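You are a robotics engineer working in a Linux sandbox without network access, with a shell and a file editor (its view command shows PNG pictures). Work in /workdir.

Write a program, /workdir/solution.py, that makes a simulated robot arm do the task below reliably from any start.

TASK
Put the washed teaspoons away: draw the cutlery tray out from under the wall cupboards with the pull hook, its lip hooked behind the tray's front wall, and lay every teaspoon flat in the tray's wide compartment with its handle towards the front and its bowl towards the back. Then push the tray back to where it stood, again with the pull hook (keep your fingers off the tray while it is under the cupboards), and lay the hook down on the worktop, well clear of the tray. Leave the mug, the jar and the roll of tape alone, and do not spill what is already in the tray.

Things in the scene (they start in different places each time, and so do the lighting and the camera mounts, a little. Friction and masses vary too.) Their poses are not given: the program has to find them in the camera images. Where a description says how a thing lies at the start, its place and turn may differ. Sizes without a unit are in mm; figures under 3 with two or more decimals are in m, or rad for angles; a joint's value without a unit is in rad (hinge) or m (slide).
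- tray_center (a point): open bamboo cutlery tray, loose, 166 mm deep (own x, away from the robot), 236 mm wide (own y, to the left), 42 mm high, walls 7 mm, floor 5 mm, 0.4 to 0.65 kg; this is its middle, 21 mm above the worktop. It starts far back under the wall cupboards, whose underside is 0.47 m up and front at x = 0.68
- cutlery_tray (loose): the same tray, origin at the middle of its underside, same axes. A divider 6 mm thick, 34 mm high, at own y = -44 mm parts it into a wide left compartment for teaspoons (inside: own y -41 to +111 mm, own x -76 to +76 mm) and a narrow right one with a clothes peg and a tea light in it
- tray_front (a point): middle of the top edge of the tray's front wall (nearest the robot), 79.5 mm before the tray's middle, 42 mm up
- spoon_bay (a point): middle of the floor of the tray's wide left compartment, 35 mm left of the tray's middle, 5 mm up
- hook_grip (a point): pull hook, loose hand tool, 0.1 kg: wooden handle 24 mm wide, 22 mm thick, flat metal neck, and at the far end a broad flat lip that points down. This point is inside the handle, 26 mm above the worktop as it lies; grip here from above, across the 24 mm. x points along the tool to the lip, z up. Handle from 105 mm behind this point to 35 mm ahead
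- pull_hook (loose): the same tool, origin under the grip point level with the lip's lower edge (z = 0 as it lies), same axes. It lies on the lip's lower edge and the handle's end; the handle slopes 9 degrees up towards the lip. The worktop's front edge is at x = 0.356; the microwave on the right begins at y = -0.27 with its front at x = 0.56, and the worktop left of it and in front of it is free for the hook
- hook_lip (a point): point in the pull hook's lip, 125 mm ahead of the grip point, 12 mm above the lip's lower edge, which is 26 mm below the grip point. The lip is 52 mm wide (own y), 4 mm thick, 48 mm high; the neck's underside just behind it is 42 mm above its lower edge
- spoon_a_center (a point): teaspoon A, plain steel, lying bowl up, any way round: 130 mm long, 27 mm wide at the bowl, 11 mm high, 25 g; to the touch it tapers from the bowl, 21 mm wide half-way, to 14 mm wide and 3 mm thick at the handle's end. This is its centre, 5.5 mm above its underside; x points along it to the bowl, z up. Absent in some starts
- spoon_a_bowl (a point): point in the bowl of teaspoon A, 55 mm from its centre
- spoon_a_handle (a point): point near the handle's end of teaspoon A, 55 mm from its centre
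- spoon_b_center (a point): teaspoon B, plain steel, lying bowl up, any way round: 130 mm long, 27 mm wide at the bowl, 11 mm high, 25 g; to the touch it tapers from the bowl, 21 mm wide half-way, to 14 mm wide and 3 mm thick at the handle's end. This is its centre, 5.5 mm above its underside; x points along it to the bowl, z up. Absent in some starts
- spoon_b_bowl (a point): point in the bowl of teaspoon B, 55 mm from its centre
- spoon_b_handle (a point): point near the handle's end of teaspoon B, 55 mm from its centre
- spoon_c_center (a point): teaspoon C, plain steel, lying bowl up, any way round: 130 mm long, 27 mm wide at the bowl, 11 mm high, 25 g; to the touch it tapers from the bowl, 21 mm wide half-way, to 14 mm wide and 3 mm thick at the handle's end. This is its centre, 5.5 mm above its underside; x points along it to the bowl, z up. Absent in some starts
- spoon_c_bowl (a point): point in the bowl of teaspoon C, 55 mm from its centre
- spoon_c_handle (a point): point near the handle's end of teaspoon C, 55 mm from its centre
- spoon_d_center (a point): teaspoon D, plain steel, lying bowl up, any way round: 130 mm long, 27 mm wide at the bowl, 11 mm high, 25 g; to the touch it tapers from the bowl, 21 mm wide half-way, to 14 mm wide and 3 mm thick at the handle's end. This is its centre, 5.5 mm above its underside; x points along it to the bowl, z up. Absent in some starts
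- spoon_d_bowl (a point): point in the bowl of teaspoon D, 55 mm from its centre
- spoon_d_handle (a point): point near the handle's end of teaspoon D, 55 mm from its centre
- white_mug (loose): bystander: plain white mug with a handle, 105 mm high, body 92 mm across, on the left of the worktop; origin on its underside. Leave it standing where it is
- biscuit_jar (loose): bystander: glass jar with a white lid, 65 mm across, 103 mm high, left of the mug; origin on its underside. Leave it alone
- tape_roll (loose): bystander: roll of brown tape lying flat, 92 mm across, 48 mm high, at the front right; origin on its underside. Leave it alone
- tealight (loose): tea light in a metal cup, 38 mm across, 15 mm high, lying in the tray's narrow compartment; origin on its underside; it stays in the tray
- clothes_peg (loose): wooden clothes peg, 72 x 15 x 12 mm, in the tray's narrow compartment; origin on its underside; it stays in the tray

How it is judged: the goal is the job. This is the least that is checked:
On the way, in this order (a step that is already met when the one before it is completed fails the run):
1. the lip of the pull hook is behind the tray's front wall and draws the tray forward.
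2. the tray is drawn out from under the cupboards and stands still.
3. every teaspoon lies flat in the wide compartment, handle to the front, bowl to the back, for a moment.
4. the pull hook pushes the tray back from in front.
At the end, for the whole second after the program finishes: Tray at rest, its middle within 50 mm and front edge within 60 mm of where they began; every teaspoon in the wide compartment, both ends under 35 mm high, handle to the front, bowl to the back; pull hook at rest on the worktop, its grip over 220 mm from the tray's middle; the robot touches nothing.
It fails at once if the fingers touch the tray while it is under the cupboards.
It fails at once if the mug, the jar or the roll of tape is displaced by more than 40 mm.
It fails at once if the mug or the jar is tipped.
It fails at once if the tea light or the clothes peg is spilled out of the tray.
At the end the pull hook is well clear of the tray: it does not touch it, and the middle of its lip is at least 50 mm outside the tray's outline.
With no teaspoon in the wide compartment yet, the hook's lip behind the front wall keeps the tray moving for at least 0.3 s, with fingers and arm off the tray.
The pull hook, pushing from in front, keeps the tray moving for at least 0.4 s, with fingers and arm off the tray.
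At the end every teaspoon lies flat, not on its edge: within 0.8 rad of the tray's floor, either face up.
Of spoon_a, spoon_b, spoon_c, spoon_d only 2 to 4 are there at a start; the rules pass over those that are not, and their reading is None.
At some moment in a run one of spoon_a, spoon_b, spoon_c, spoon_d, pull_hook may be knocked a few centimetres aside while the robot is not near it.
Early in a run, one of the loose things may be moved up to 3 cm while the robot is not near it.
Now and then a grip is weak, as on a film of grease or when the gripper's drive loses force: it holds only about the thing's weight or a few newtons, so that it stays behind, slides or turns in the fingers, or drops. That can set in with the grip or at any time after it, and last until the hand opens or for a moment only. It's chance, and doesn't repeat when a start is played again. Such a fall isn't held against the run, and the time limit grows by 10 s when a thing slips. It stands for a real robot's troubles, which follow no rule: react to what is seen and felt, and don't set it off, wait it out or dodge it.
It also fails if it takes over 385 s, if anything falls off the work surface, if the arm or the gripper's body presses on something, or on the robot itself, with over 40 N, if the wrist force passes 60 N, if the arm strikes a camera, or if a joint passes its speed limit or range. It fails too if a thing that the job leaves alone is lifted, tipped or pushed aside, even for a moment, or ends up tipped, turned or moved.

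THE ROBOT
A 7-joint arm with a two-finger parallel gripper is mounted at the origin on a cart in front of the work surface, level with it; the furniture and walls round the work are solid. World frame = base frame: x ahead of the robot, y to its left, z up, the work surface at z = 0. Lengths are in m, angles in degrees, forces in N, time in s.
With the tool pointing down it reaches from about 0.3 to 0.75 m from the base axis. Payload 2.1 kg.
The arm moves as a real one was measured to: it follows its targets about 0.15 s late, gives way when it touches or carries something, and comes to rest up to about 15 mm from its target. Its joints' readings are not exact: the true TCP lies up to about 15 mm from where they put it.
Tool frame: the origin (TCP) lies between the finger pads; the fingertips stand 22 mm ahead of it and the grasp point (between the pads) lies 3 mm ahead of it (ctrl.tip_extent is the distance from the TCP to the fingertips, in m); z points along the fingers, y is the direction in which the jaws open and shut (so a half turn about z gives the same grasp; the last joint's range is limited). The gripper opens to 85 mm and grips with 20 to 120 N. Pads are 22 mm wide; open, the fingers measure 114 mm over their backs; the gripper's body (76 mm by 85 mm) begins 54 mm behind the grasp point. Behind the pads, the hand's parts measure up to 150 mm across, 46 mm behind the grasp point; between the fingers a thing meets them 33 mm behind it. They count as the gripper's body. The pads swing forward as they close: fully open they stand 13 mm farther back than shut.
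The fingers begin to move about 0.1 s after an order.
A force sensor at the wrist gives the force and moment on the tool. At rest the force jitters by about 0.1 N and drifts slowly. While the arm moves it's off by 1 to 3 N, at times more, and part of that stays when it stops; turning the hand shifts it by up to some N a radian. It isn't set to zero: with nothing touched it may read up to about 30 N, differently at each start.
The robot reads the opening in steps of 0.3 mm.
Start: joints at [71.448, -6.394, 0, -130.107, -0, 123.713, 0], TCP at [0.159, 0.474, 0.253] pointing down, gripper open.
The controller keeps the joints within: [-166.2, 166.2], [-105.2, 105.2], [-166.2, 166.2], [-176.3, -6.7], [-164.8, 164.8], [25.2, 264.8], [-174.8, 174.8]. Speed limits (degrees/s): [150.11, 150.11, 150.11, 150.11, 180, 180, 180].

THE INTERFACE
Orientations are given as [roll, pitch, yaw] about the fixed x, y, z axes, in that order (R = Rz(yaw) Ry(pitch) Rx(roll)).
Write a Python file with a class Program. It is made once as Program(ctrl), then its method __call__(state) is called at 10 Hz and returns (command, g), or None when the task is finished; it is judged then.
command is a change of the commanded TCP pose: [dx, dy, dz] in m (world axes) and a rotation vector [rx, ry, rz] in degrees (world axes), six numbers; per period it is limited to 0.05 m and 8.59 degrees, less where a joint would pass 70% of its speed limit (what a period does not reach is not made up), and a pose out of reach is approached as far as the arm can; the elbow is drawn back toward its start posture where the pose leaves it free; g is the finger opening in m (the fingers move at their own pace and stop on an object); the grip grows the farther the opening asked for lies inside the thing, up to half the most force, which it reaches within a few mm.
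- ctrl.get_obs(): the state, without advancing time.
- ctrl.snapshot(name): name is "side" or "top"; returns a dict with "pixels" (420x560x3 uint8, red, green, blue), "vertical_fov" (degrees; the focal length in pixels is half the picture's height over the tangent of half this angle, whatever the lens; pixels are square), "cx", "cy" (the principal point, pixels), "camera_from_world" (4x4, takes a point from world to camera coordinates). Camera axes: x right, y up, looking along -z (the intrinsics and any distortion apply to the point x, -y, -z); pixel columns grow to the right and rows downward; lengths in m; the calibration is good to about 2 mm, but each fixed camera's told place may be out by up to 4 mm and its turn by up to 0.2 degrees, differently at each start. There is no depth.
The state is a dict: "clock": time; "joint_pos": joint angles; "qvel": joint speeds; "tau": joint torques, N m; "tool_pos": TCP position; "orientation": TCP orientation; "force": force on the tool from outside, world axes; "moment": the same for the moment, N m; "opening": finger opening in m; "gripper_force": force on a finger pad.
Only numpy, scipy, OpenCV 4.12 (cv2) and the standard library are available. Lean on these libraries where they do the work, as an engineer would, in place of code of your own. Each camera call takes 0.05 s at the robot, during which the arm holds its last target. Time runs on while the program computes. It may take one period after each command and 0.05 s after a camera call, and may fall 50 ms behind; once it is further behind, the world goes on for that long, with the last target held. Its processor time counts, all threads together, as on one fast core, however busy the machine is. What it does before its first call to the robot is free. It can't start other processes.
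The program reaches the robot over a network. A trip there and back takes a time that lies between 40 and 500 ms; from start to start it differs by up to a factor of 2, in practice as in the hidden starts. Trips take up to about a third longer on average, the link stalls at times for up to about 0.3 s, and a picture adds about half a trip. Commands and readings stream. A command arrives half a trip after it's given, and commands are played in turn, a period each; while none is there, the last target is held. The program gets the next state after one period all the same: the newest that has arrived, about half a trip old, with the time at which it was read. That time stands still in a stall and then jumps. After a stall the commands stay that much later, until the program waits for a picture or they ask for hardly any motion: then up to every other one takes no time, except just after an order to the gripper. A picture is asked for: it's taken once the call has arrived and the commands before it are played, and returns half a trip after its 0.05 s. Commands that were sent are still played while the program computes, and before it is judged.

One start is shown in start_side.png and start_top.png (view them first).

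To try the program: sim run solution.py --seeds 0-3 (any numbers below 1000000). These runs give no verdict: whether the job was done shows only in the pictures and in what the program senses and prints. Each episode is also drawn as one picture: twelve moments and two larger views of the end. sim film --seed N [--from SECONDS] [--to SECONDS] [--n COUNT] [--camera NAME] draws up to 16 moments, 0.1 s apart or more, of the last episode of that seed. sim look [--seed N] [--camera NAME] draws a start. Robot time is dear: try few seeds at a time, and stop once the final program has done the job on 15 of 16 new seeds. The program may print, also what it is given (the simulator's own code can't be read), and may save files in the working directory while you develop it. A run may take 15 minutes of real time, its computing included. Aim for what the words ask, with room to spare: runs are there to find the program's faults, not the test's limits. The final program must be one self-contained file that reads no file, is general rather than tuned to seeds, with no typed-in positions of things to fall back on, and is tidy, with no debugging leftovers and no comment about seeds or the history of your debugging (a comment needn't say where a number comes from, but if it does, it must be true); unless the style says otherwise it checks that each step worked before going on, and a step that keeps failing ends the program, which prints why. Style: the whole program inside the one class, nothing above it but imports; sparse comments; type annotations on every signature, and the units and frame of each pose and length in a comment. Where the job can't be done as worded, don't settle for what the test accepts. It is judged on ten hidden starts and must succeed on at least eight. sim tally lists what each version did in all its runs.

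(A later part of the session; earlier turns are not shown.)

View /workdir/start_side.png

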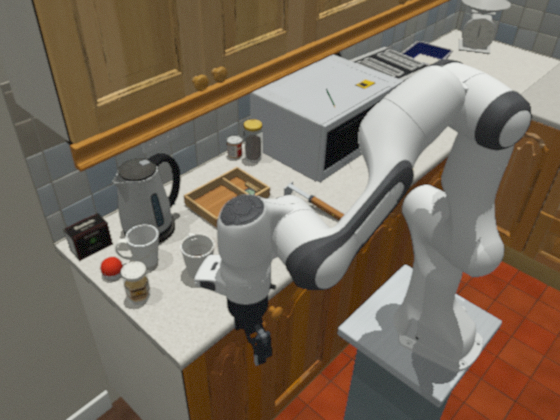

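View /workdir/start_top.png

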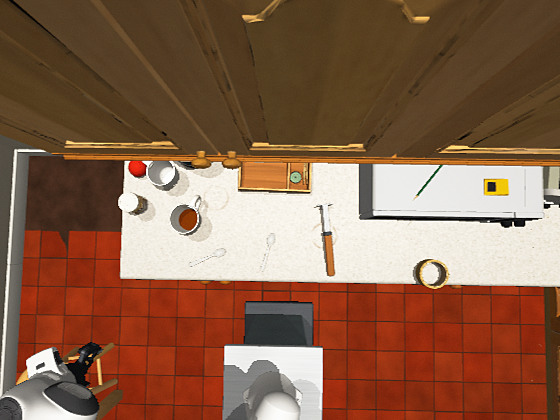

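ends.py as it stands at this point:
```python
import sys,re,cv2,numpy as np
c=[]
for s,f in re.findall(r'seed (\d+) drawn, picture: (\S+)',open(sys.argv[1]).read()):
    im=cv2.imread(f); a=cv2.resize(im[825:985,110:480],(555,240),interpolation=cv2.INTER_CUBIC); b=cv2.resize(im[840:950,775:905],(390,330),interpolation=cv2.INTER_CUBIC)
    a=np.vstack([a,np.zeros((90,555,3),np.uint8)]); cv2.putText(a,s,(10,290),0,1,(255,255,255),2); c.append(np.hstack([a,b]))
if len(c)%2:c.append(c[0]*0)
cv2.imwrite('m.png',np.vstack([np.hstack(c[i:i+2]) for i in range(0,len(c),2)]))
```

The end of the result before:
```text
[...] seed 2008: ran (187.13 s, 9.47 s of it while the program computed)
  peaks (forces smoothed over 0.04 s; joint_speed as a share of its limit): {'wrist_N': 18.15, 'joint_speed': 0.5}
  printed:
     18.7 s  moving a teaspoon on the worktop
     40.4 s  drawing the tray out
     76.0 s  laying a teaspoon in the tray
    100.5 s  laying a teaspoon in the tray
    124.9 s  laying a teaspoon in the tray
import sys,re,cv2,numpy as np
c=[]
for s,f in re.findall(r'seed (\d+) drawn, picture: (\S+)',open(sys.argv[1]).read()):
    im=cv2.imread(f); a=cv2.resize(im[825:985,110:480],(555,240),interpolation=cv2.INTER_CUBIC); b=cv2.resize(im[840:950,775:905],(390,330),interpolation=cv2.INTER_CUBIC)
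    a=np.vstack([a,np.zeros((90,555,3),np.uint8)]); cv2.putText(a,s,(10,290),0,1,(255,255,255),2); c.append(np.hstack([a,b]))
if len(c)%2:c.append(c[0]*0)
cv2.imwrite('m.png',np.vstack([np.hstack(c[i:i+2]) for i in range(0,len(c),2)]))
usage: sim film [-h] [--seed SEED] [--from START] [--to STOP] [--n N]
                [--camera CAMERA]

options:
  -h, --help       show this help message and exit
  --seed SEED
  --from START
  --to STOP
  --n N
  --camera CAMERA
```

```bash
cd /workdir && grep drawn v3.txt v4.txt | head -3; sim film --seed 2013 --from 36 --to 52 --n 8 --camera top; sim film --seed 2011 --from 180 --to 212 --n 16 --camera top; sim film --seed 2014 --from 60 --to 200 --n 16 --camera top; sim film --seed 2010 --n 2 --camera top
```

```text
v3.txt:seed 2000 drawn, picture: /workdir/pics/film_61_2000.png
v3.txt:seed 2001 drawn, picture: /workdir/pics/film_61_2001.png
v3.txt:seed 2002 drawn, picture: /workdir/pics/film_61_2002.png
picture: /workdir/pics/part_0_2013.png
picture: /workdir/pics/part_1_2011.png
picture: /workdir/pics/part_2_2014.png
picture: /workdir/pics/part_3_2010.png
```

View /workdir/pics/part_0_2013.png

View /workdir/pics/part_1_2011.png

View /workdir/pics/part_2_2014.png

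View /workdir/pics/part_3_2010.png

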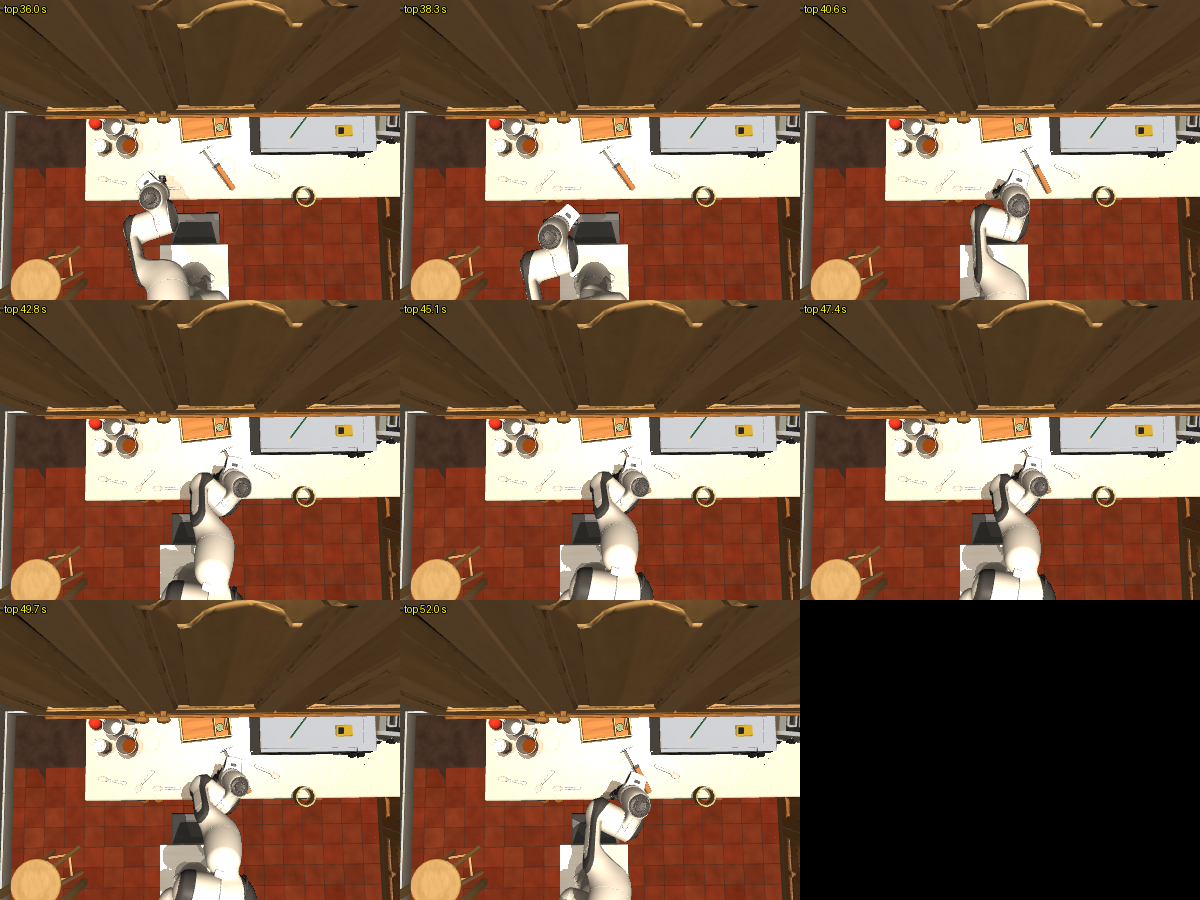

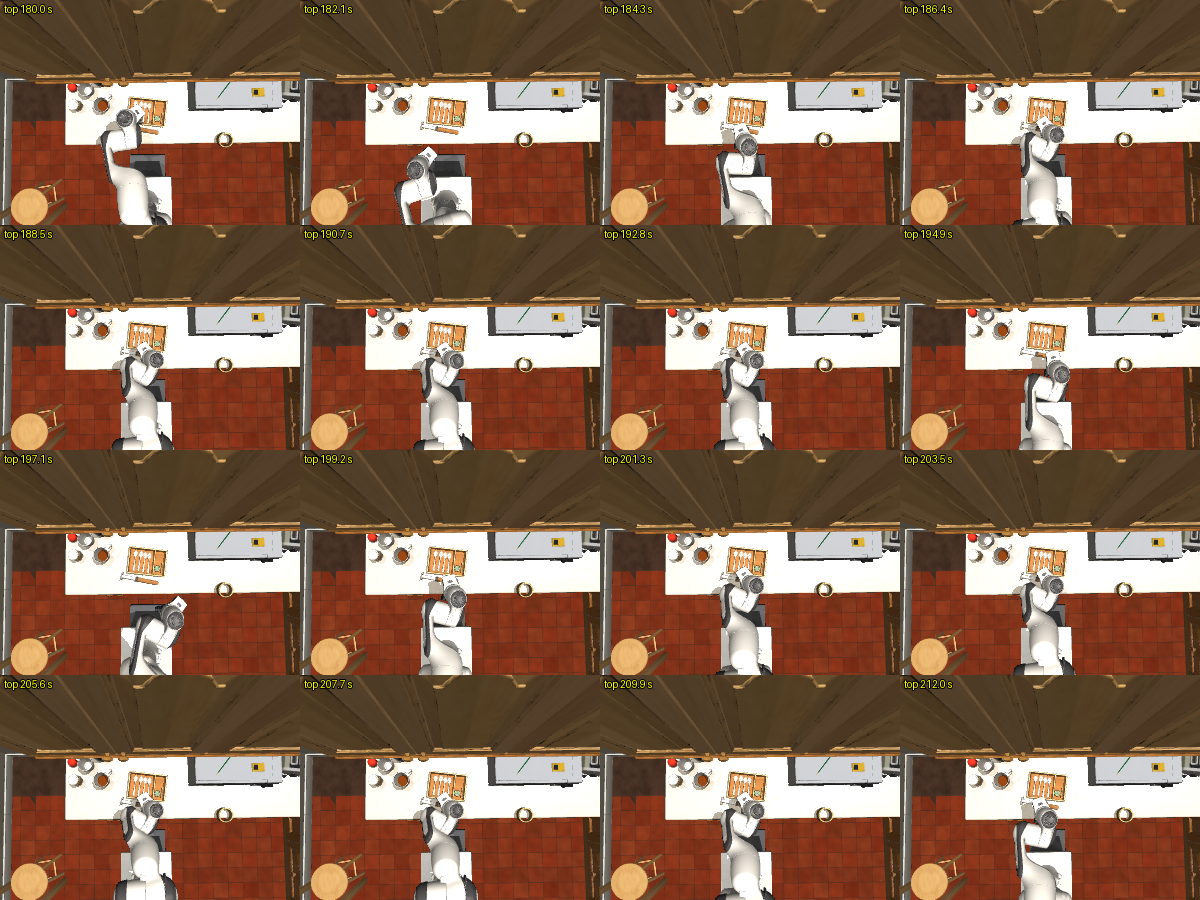

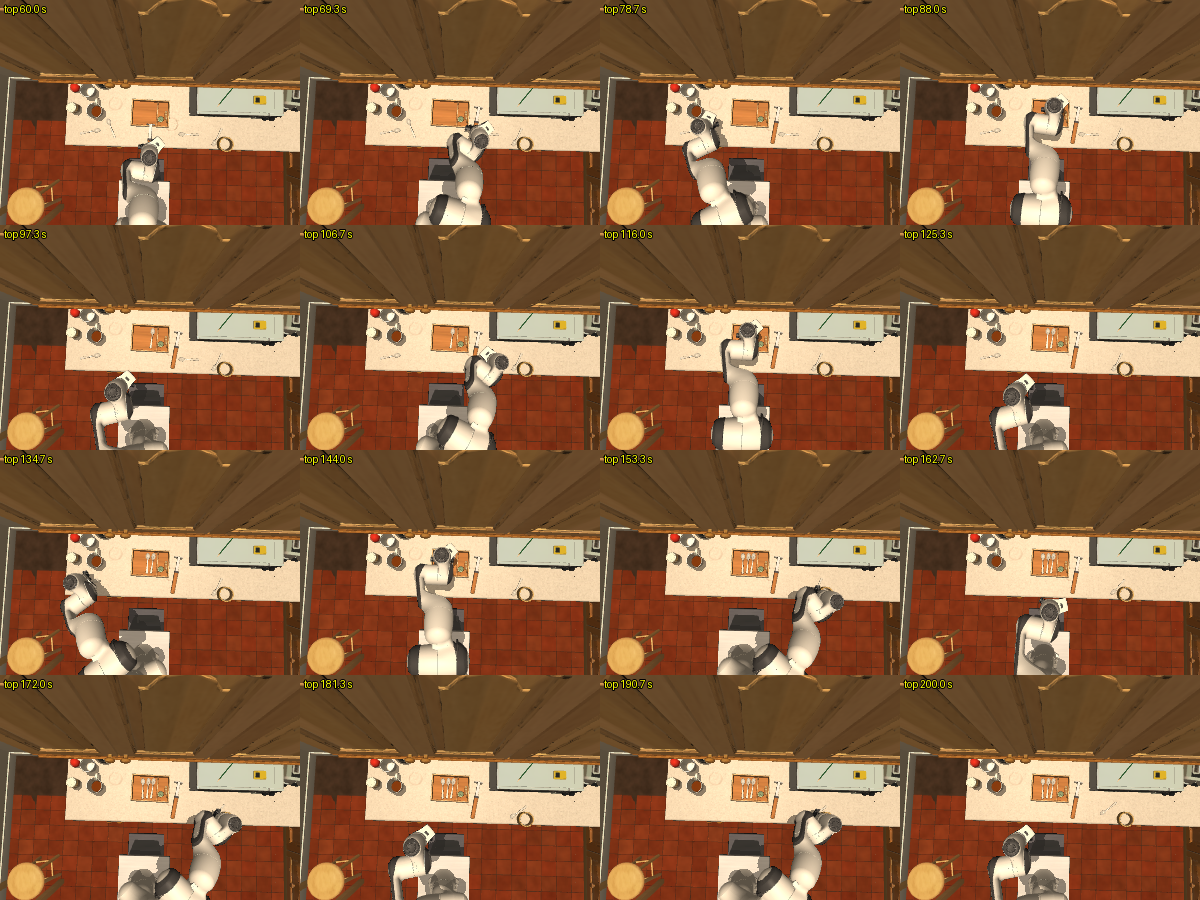

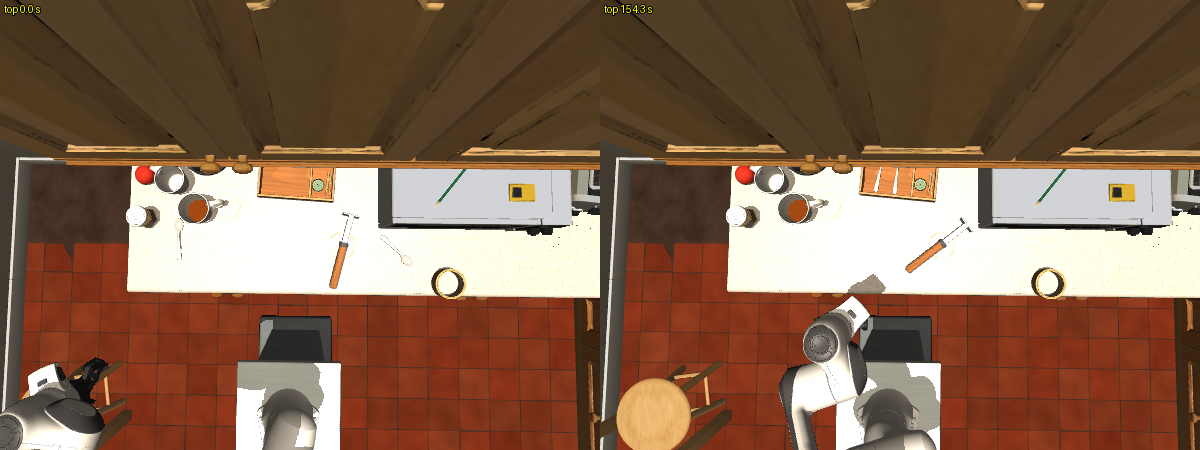

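```bash
cd /workdir && for s in $(seq 2000 2015); do sim film --seed $s --n 2 --camera top; done > ff.txt; python3 - <<'E'
import re,cv2,numpy as np
c=[]
for f in re.findall(r'picture: (\S+)',open('ff.txt').read()):
    im=cv2.imread(f); a=im[155:310,110:510]; b=im[155:310,710:1110]
    d=np.clip(cv2.absdiff(a,b).astype(int)*3+a//5,0,255).astype(np.uint8)
    d=cv2.resize(d,None,fx=1.5,fy=1.5); cv2.putText(d,f[-8:-4],(480,30),0,0.8,(0,255,255),2); c.append(d)
c+= [c[0]*0]*2
cv2.imwrite('m.png',np.vstack([np.hstack(c[i:i+3]) for i in range(0,18,3)]))
E
cat src/[0-9]*.py | cmp - solution.py; sim tally | tail -1
```

View /workdir/m.png

```text
version 15, solution.py as it stands: 16 runs, on seeds 2000-2015; peak wrist force 19 N, highest fall 3 mm, largest shift of a thing to be left alone 12 mm
```

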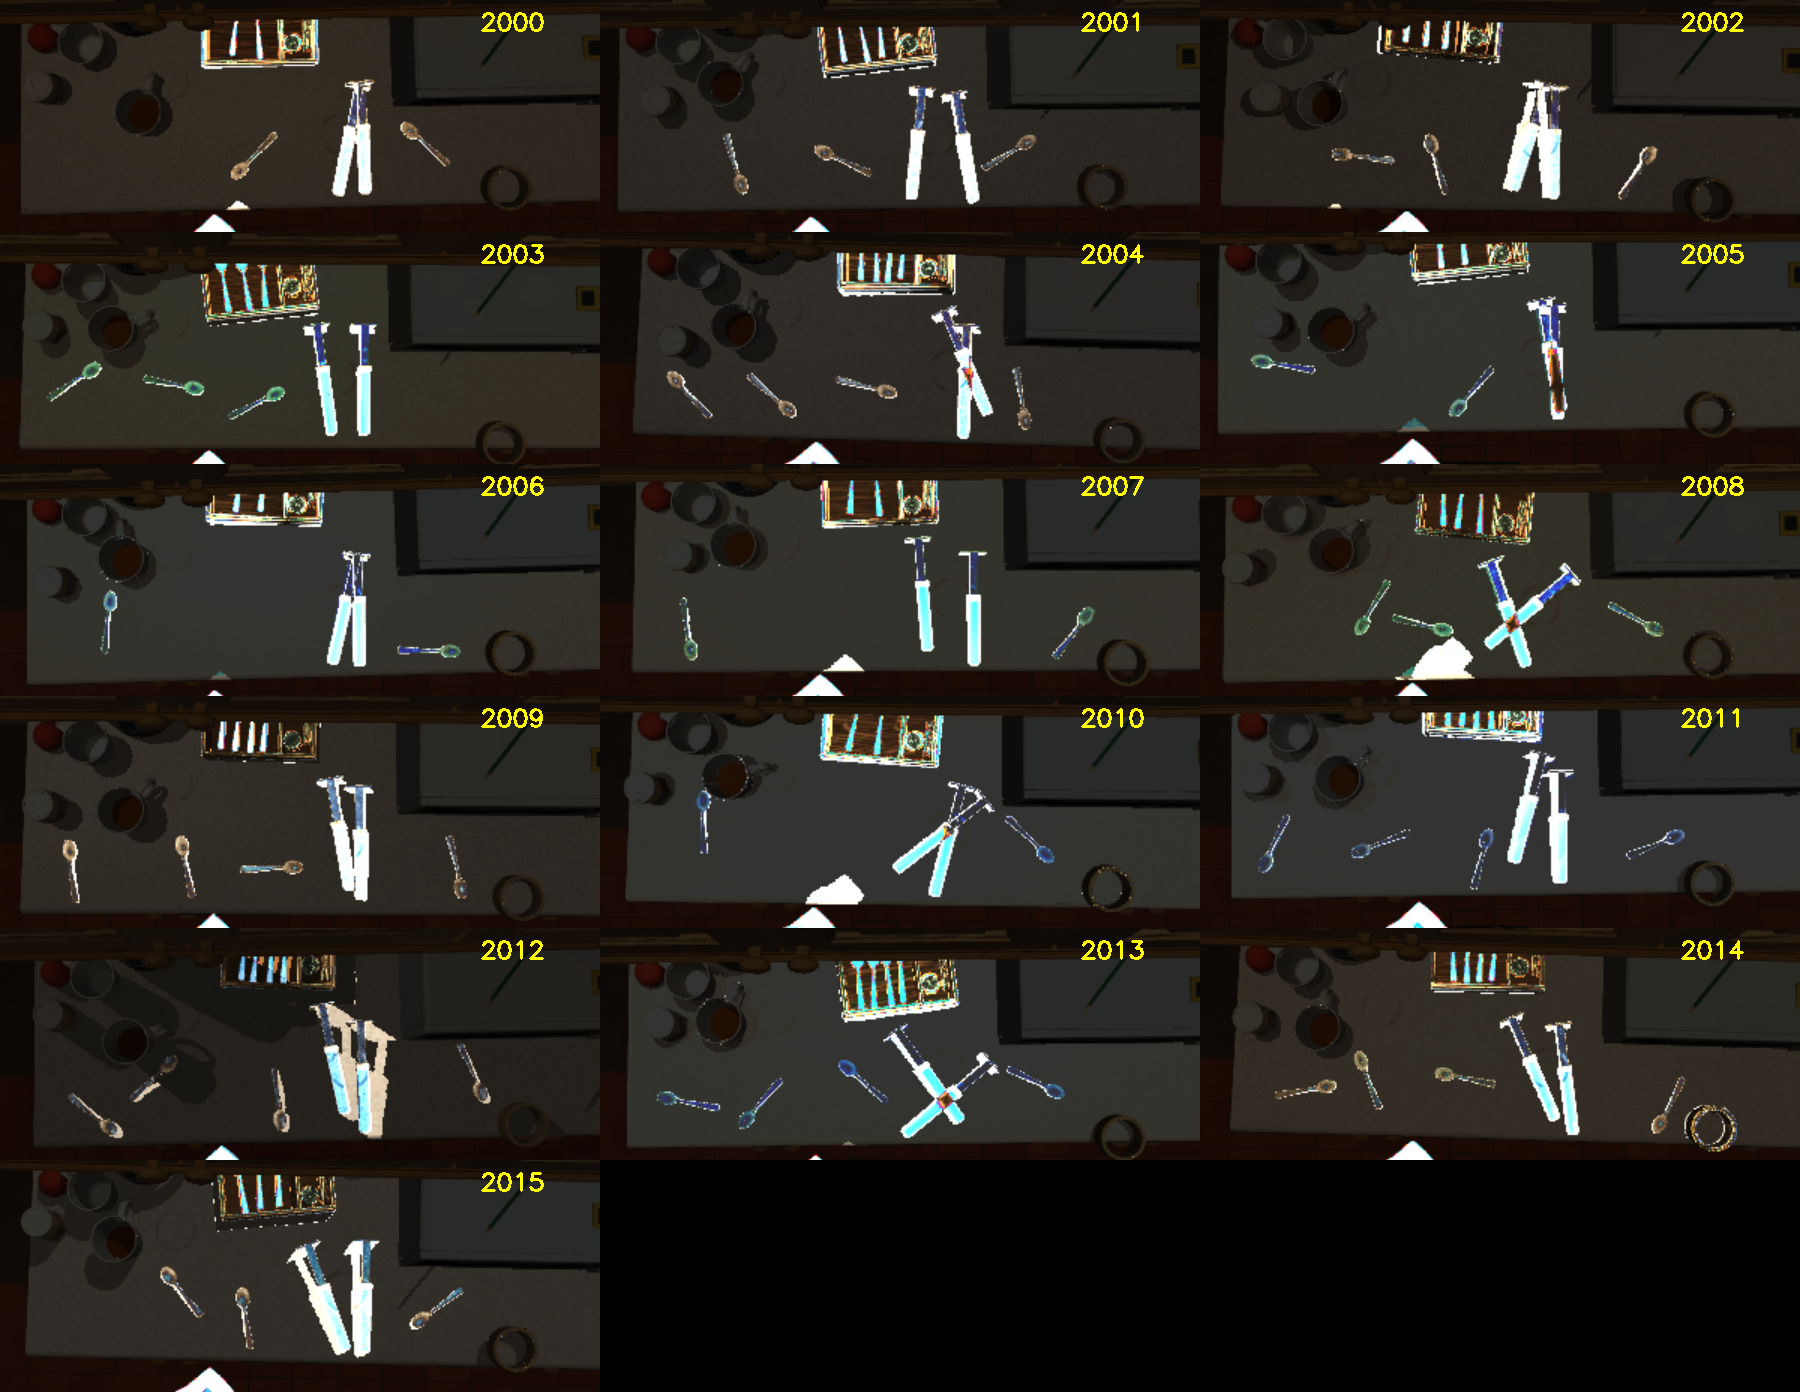

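```bash
cd /workdir && for p in "0 60" "60 100" "100 146" "146 164" "164 182" "182 200" "200 264" "0 264"; do set -- $p; echo $p $(sim film --seed 2014 --from $1 --to $2 --n 2 --camera top); done > ff2.txt; python3 - <<'E'
import re,cv2,numpy as np
c=[]
for t0,t1,f in re.findall(r'(\d+) (\d+) picture: (\S+)',open('ff2.txt').read()):
    im=cv2.imread(f); a=im[245:310,395:480]; b=im[245:310,995:1080]
    g=lambda x:cv2.GaussianBlur(cv2.cvtColor(x,6).astype(np.float32),(0,0),1)
    m=np.zeros(a.shape[:2],np.uint8); m[22:62,44:76]=1
    _,w=cv2.findTransformECC(g(a),g(b),np.eye(2,3,dtype=np.float32),cv2.MOTION_TRANSLATION,(3,100,1e-5),m,1)
    print(t0,t1,np.round(w[:,2]*2.85,1),'mm')
    d=cv2.resize(np.vstack([a,b,cv2.absdiff(a,b)]),None,fx=2.6,fy=2.6); cv2.putText(d,t0+'-'+t1,(5,20),0,0.6,(255,0,0),2); c.append(d)
cv2.imwrite('m.png',np.hstack(c))
E
```

View /workdir/m.png

```text
0 60 [0.8 0.3] mm
60 100 [-0.  0.] mm
100 146 [-0.  0.] mm
146 164 [0.2 0.1] mm
164 182 [0.1 0.2] mm
182 200 [0. 0.] mm
200 264 [-0. -0.] mm
0 264 [1.  0.6] mm
```

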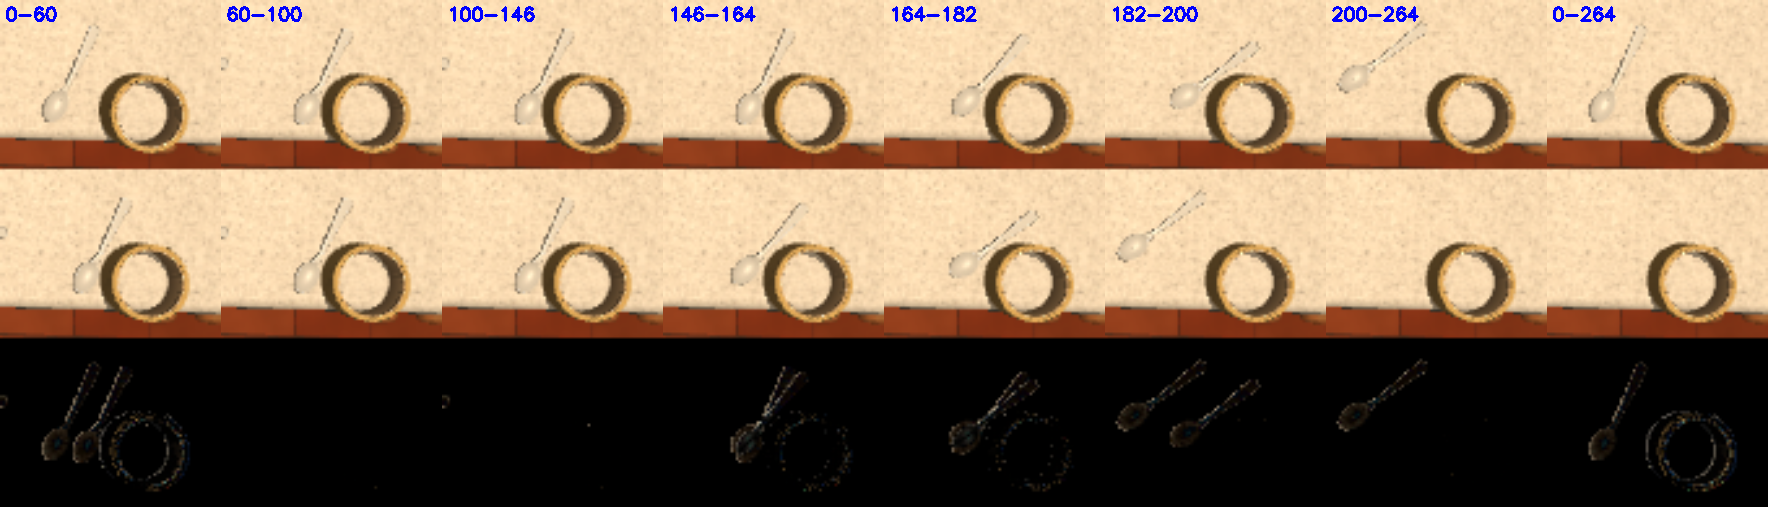

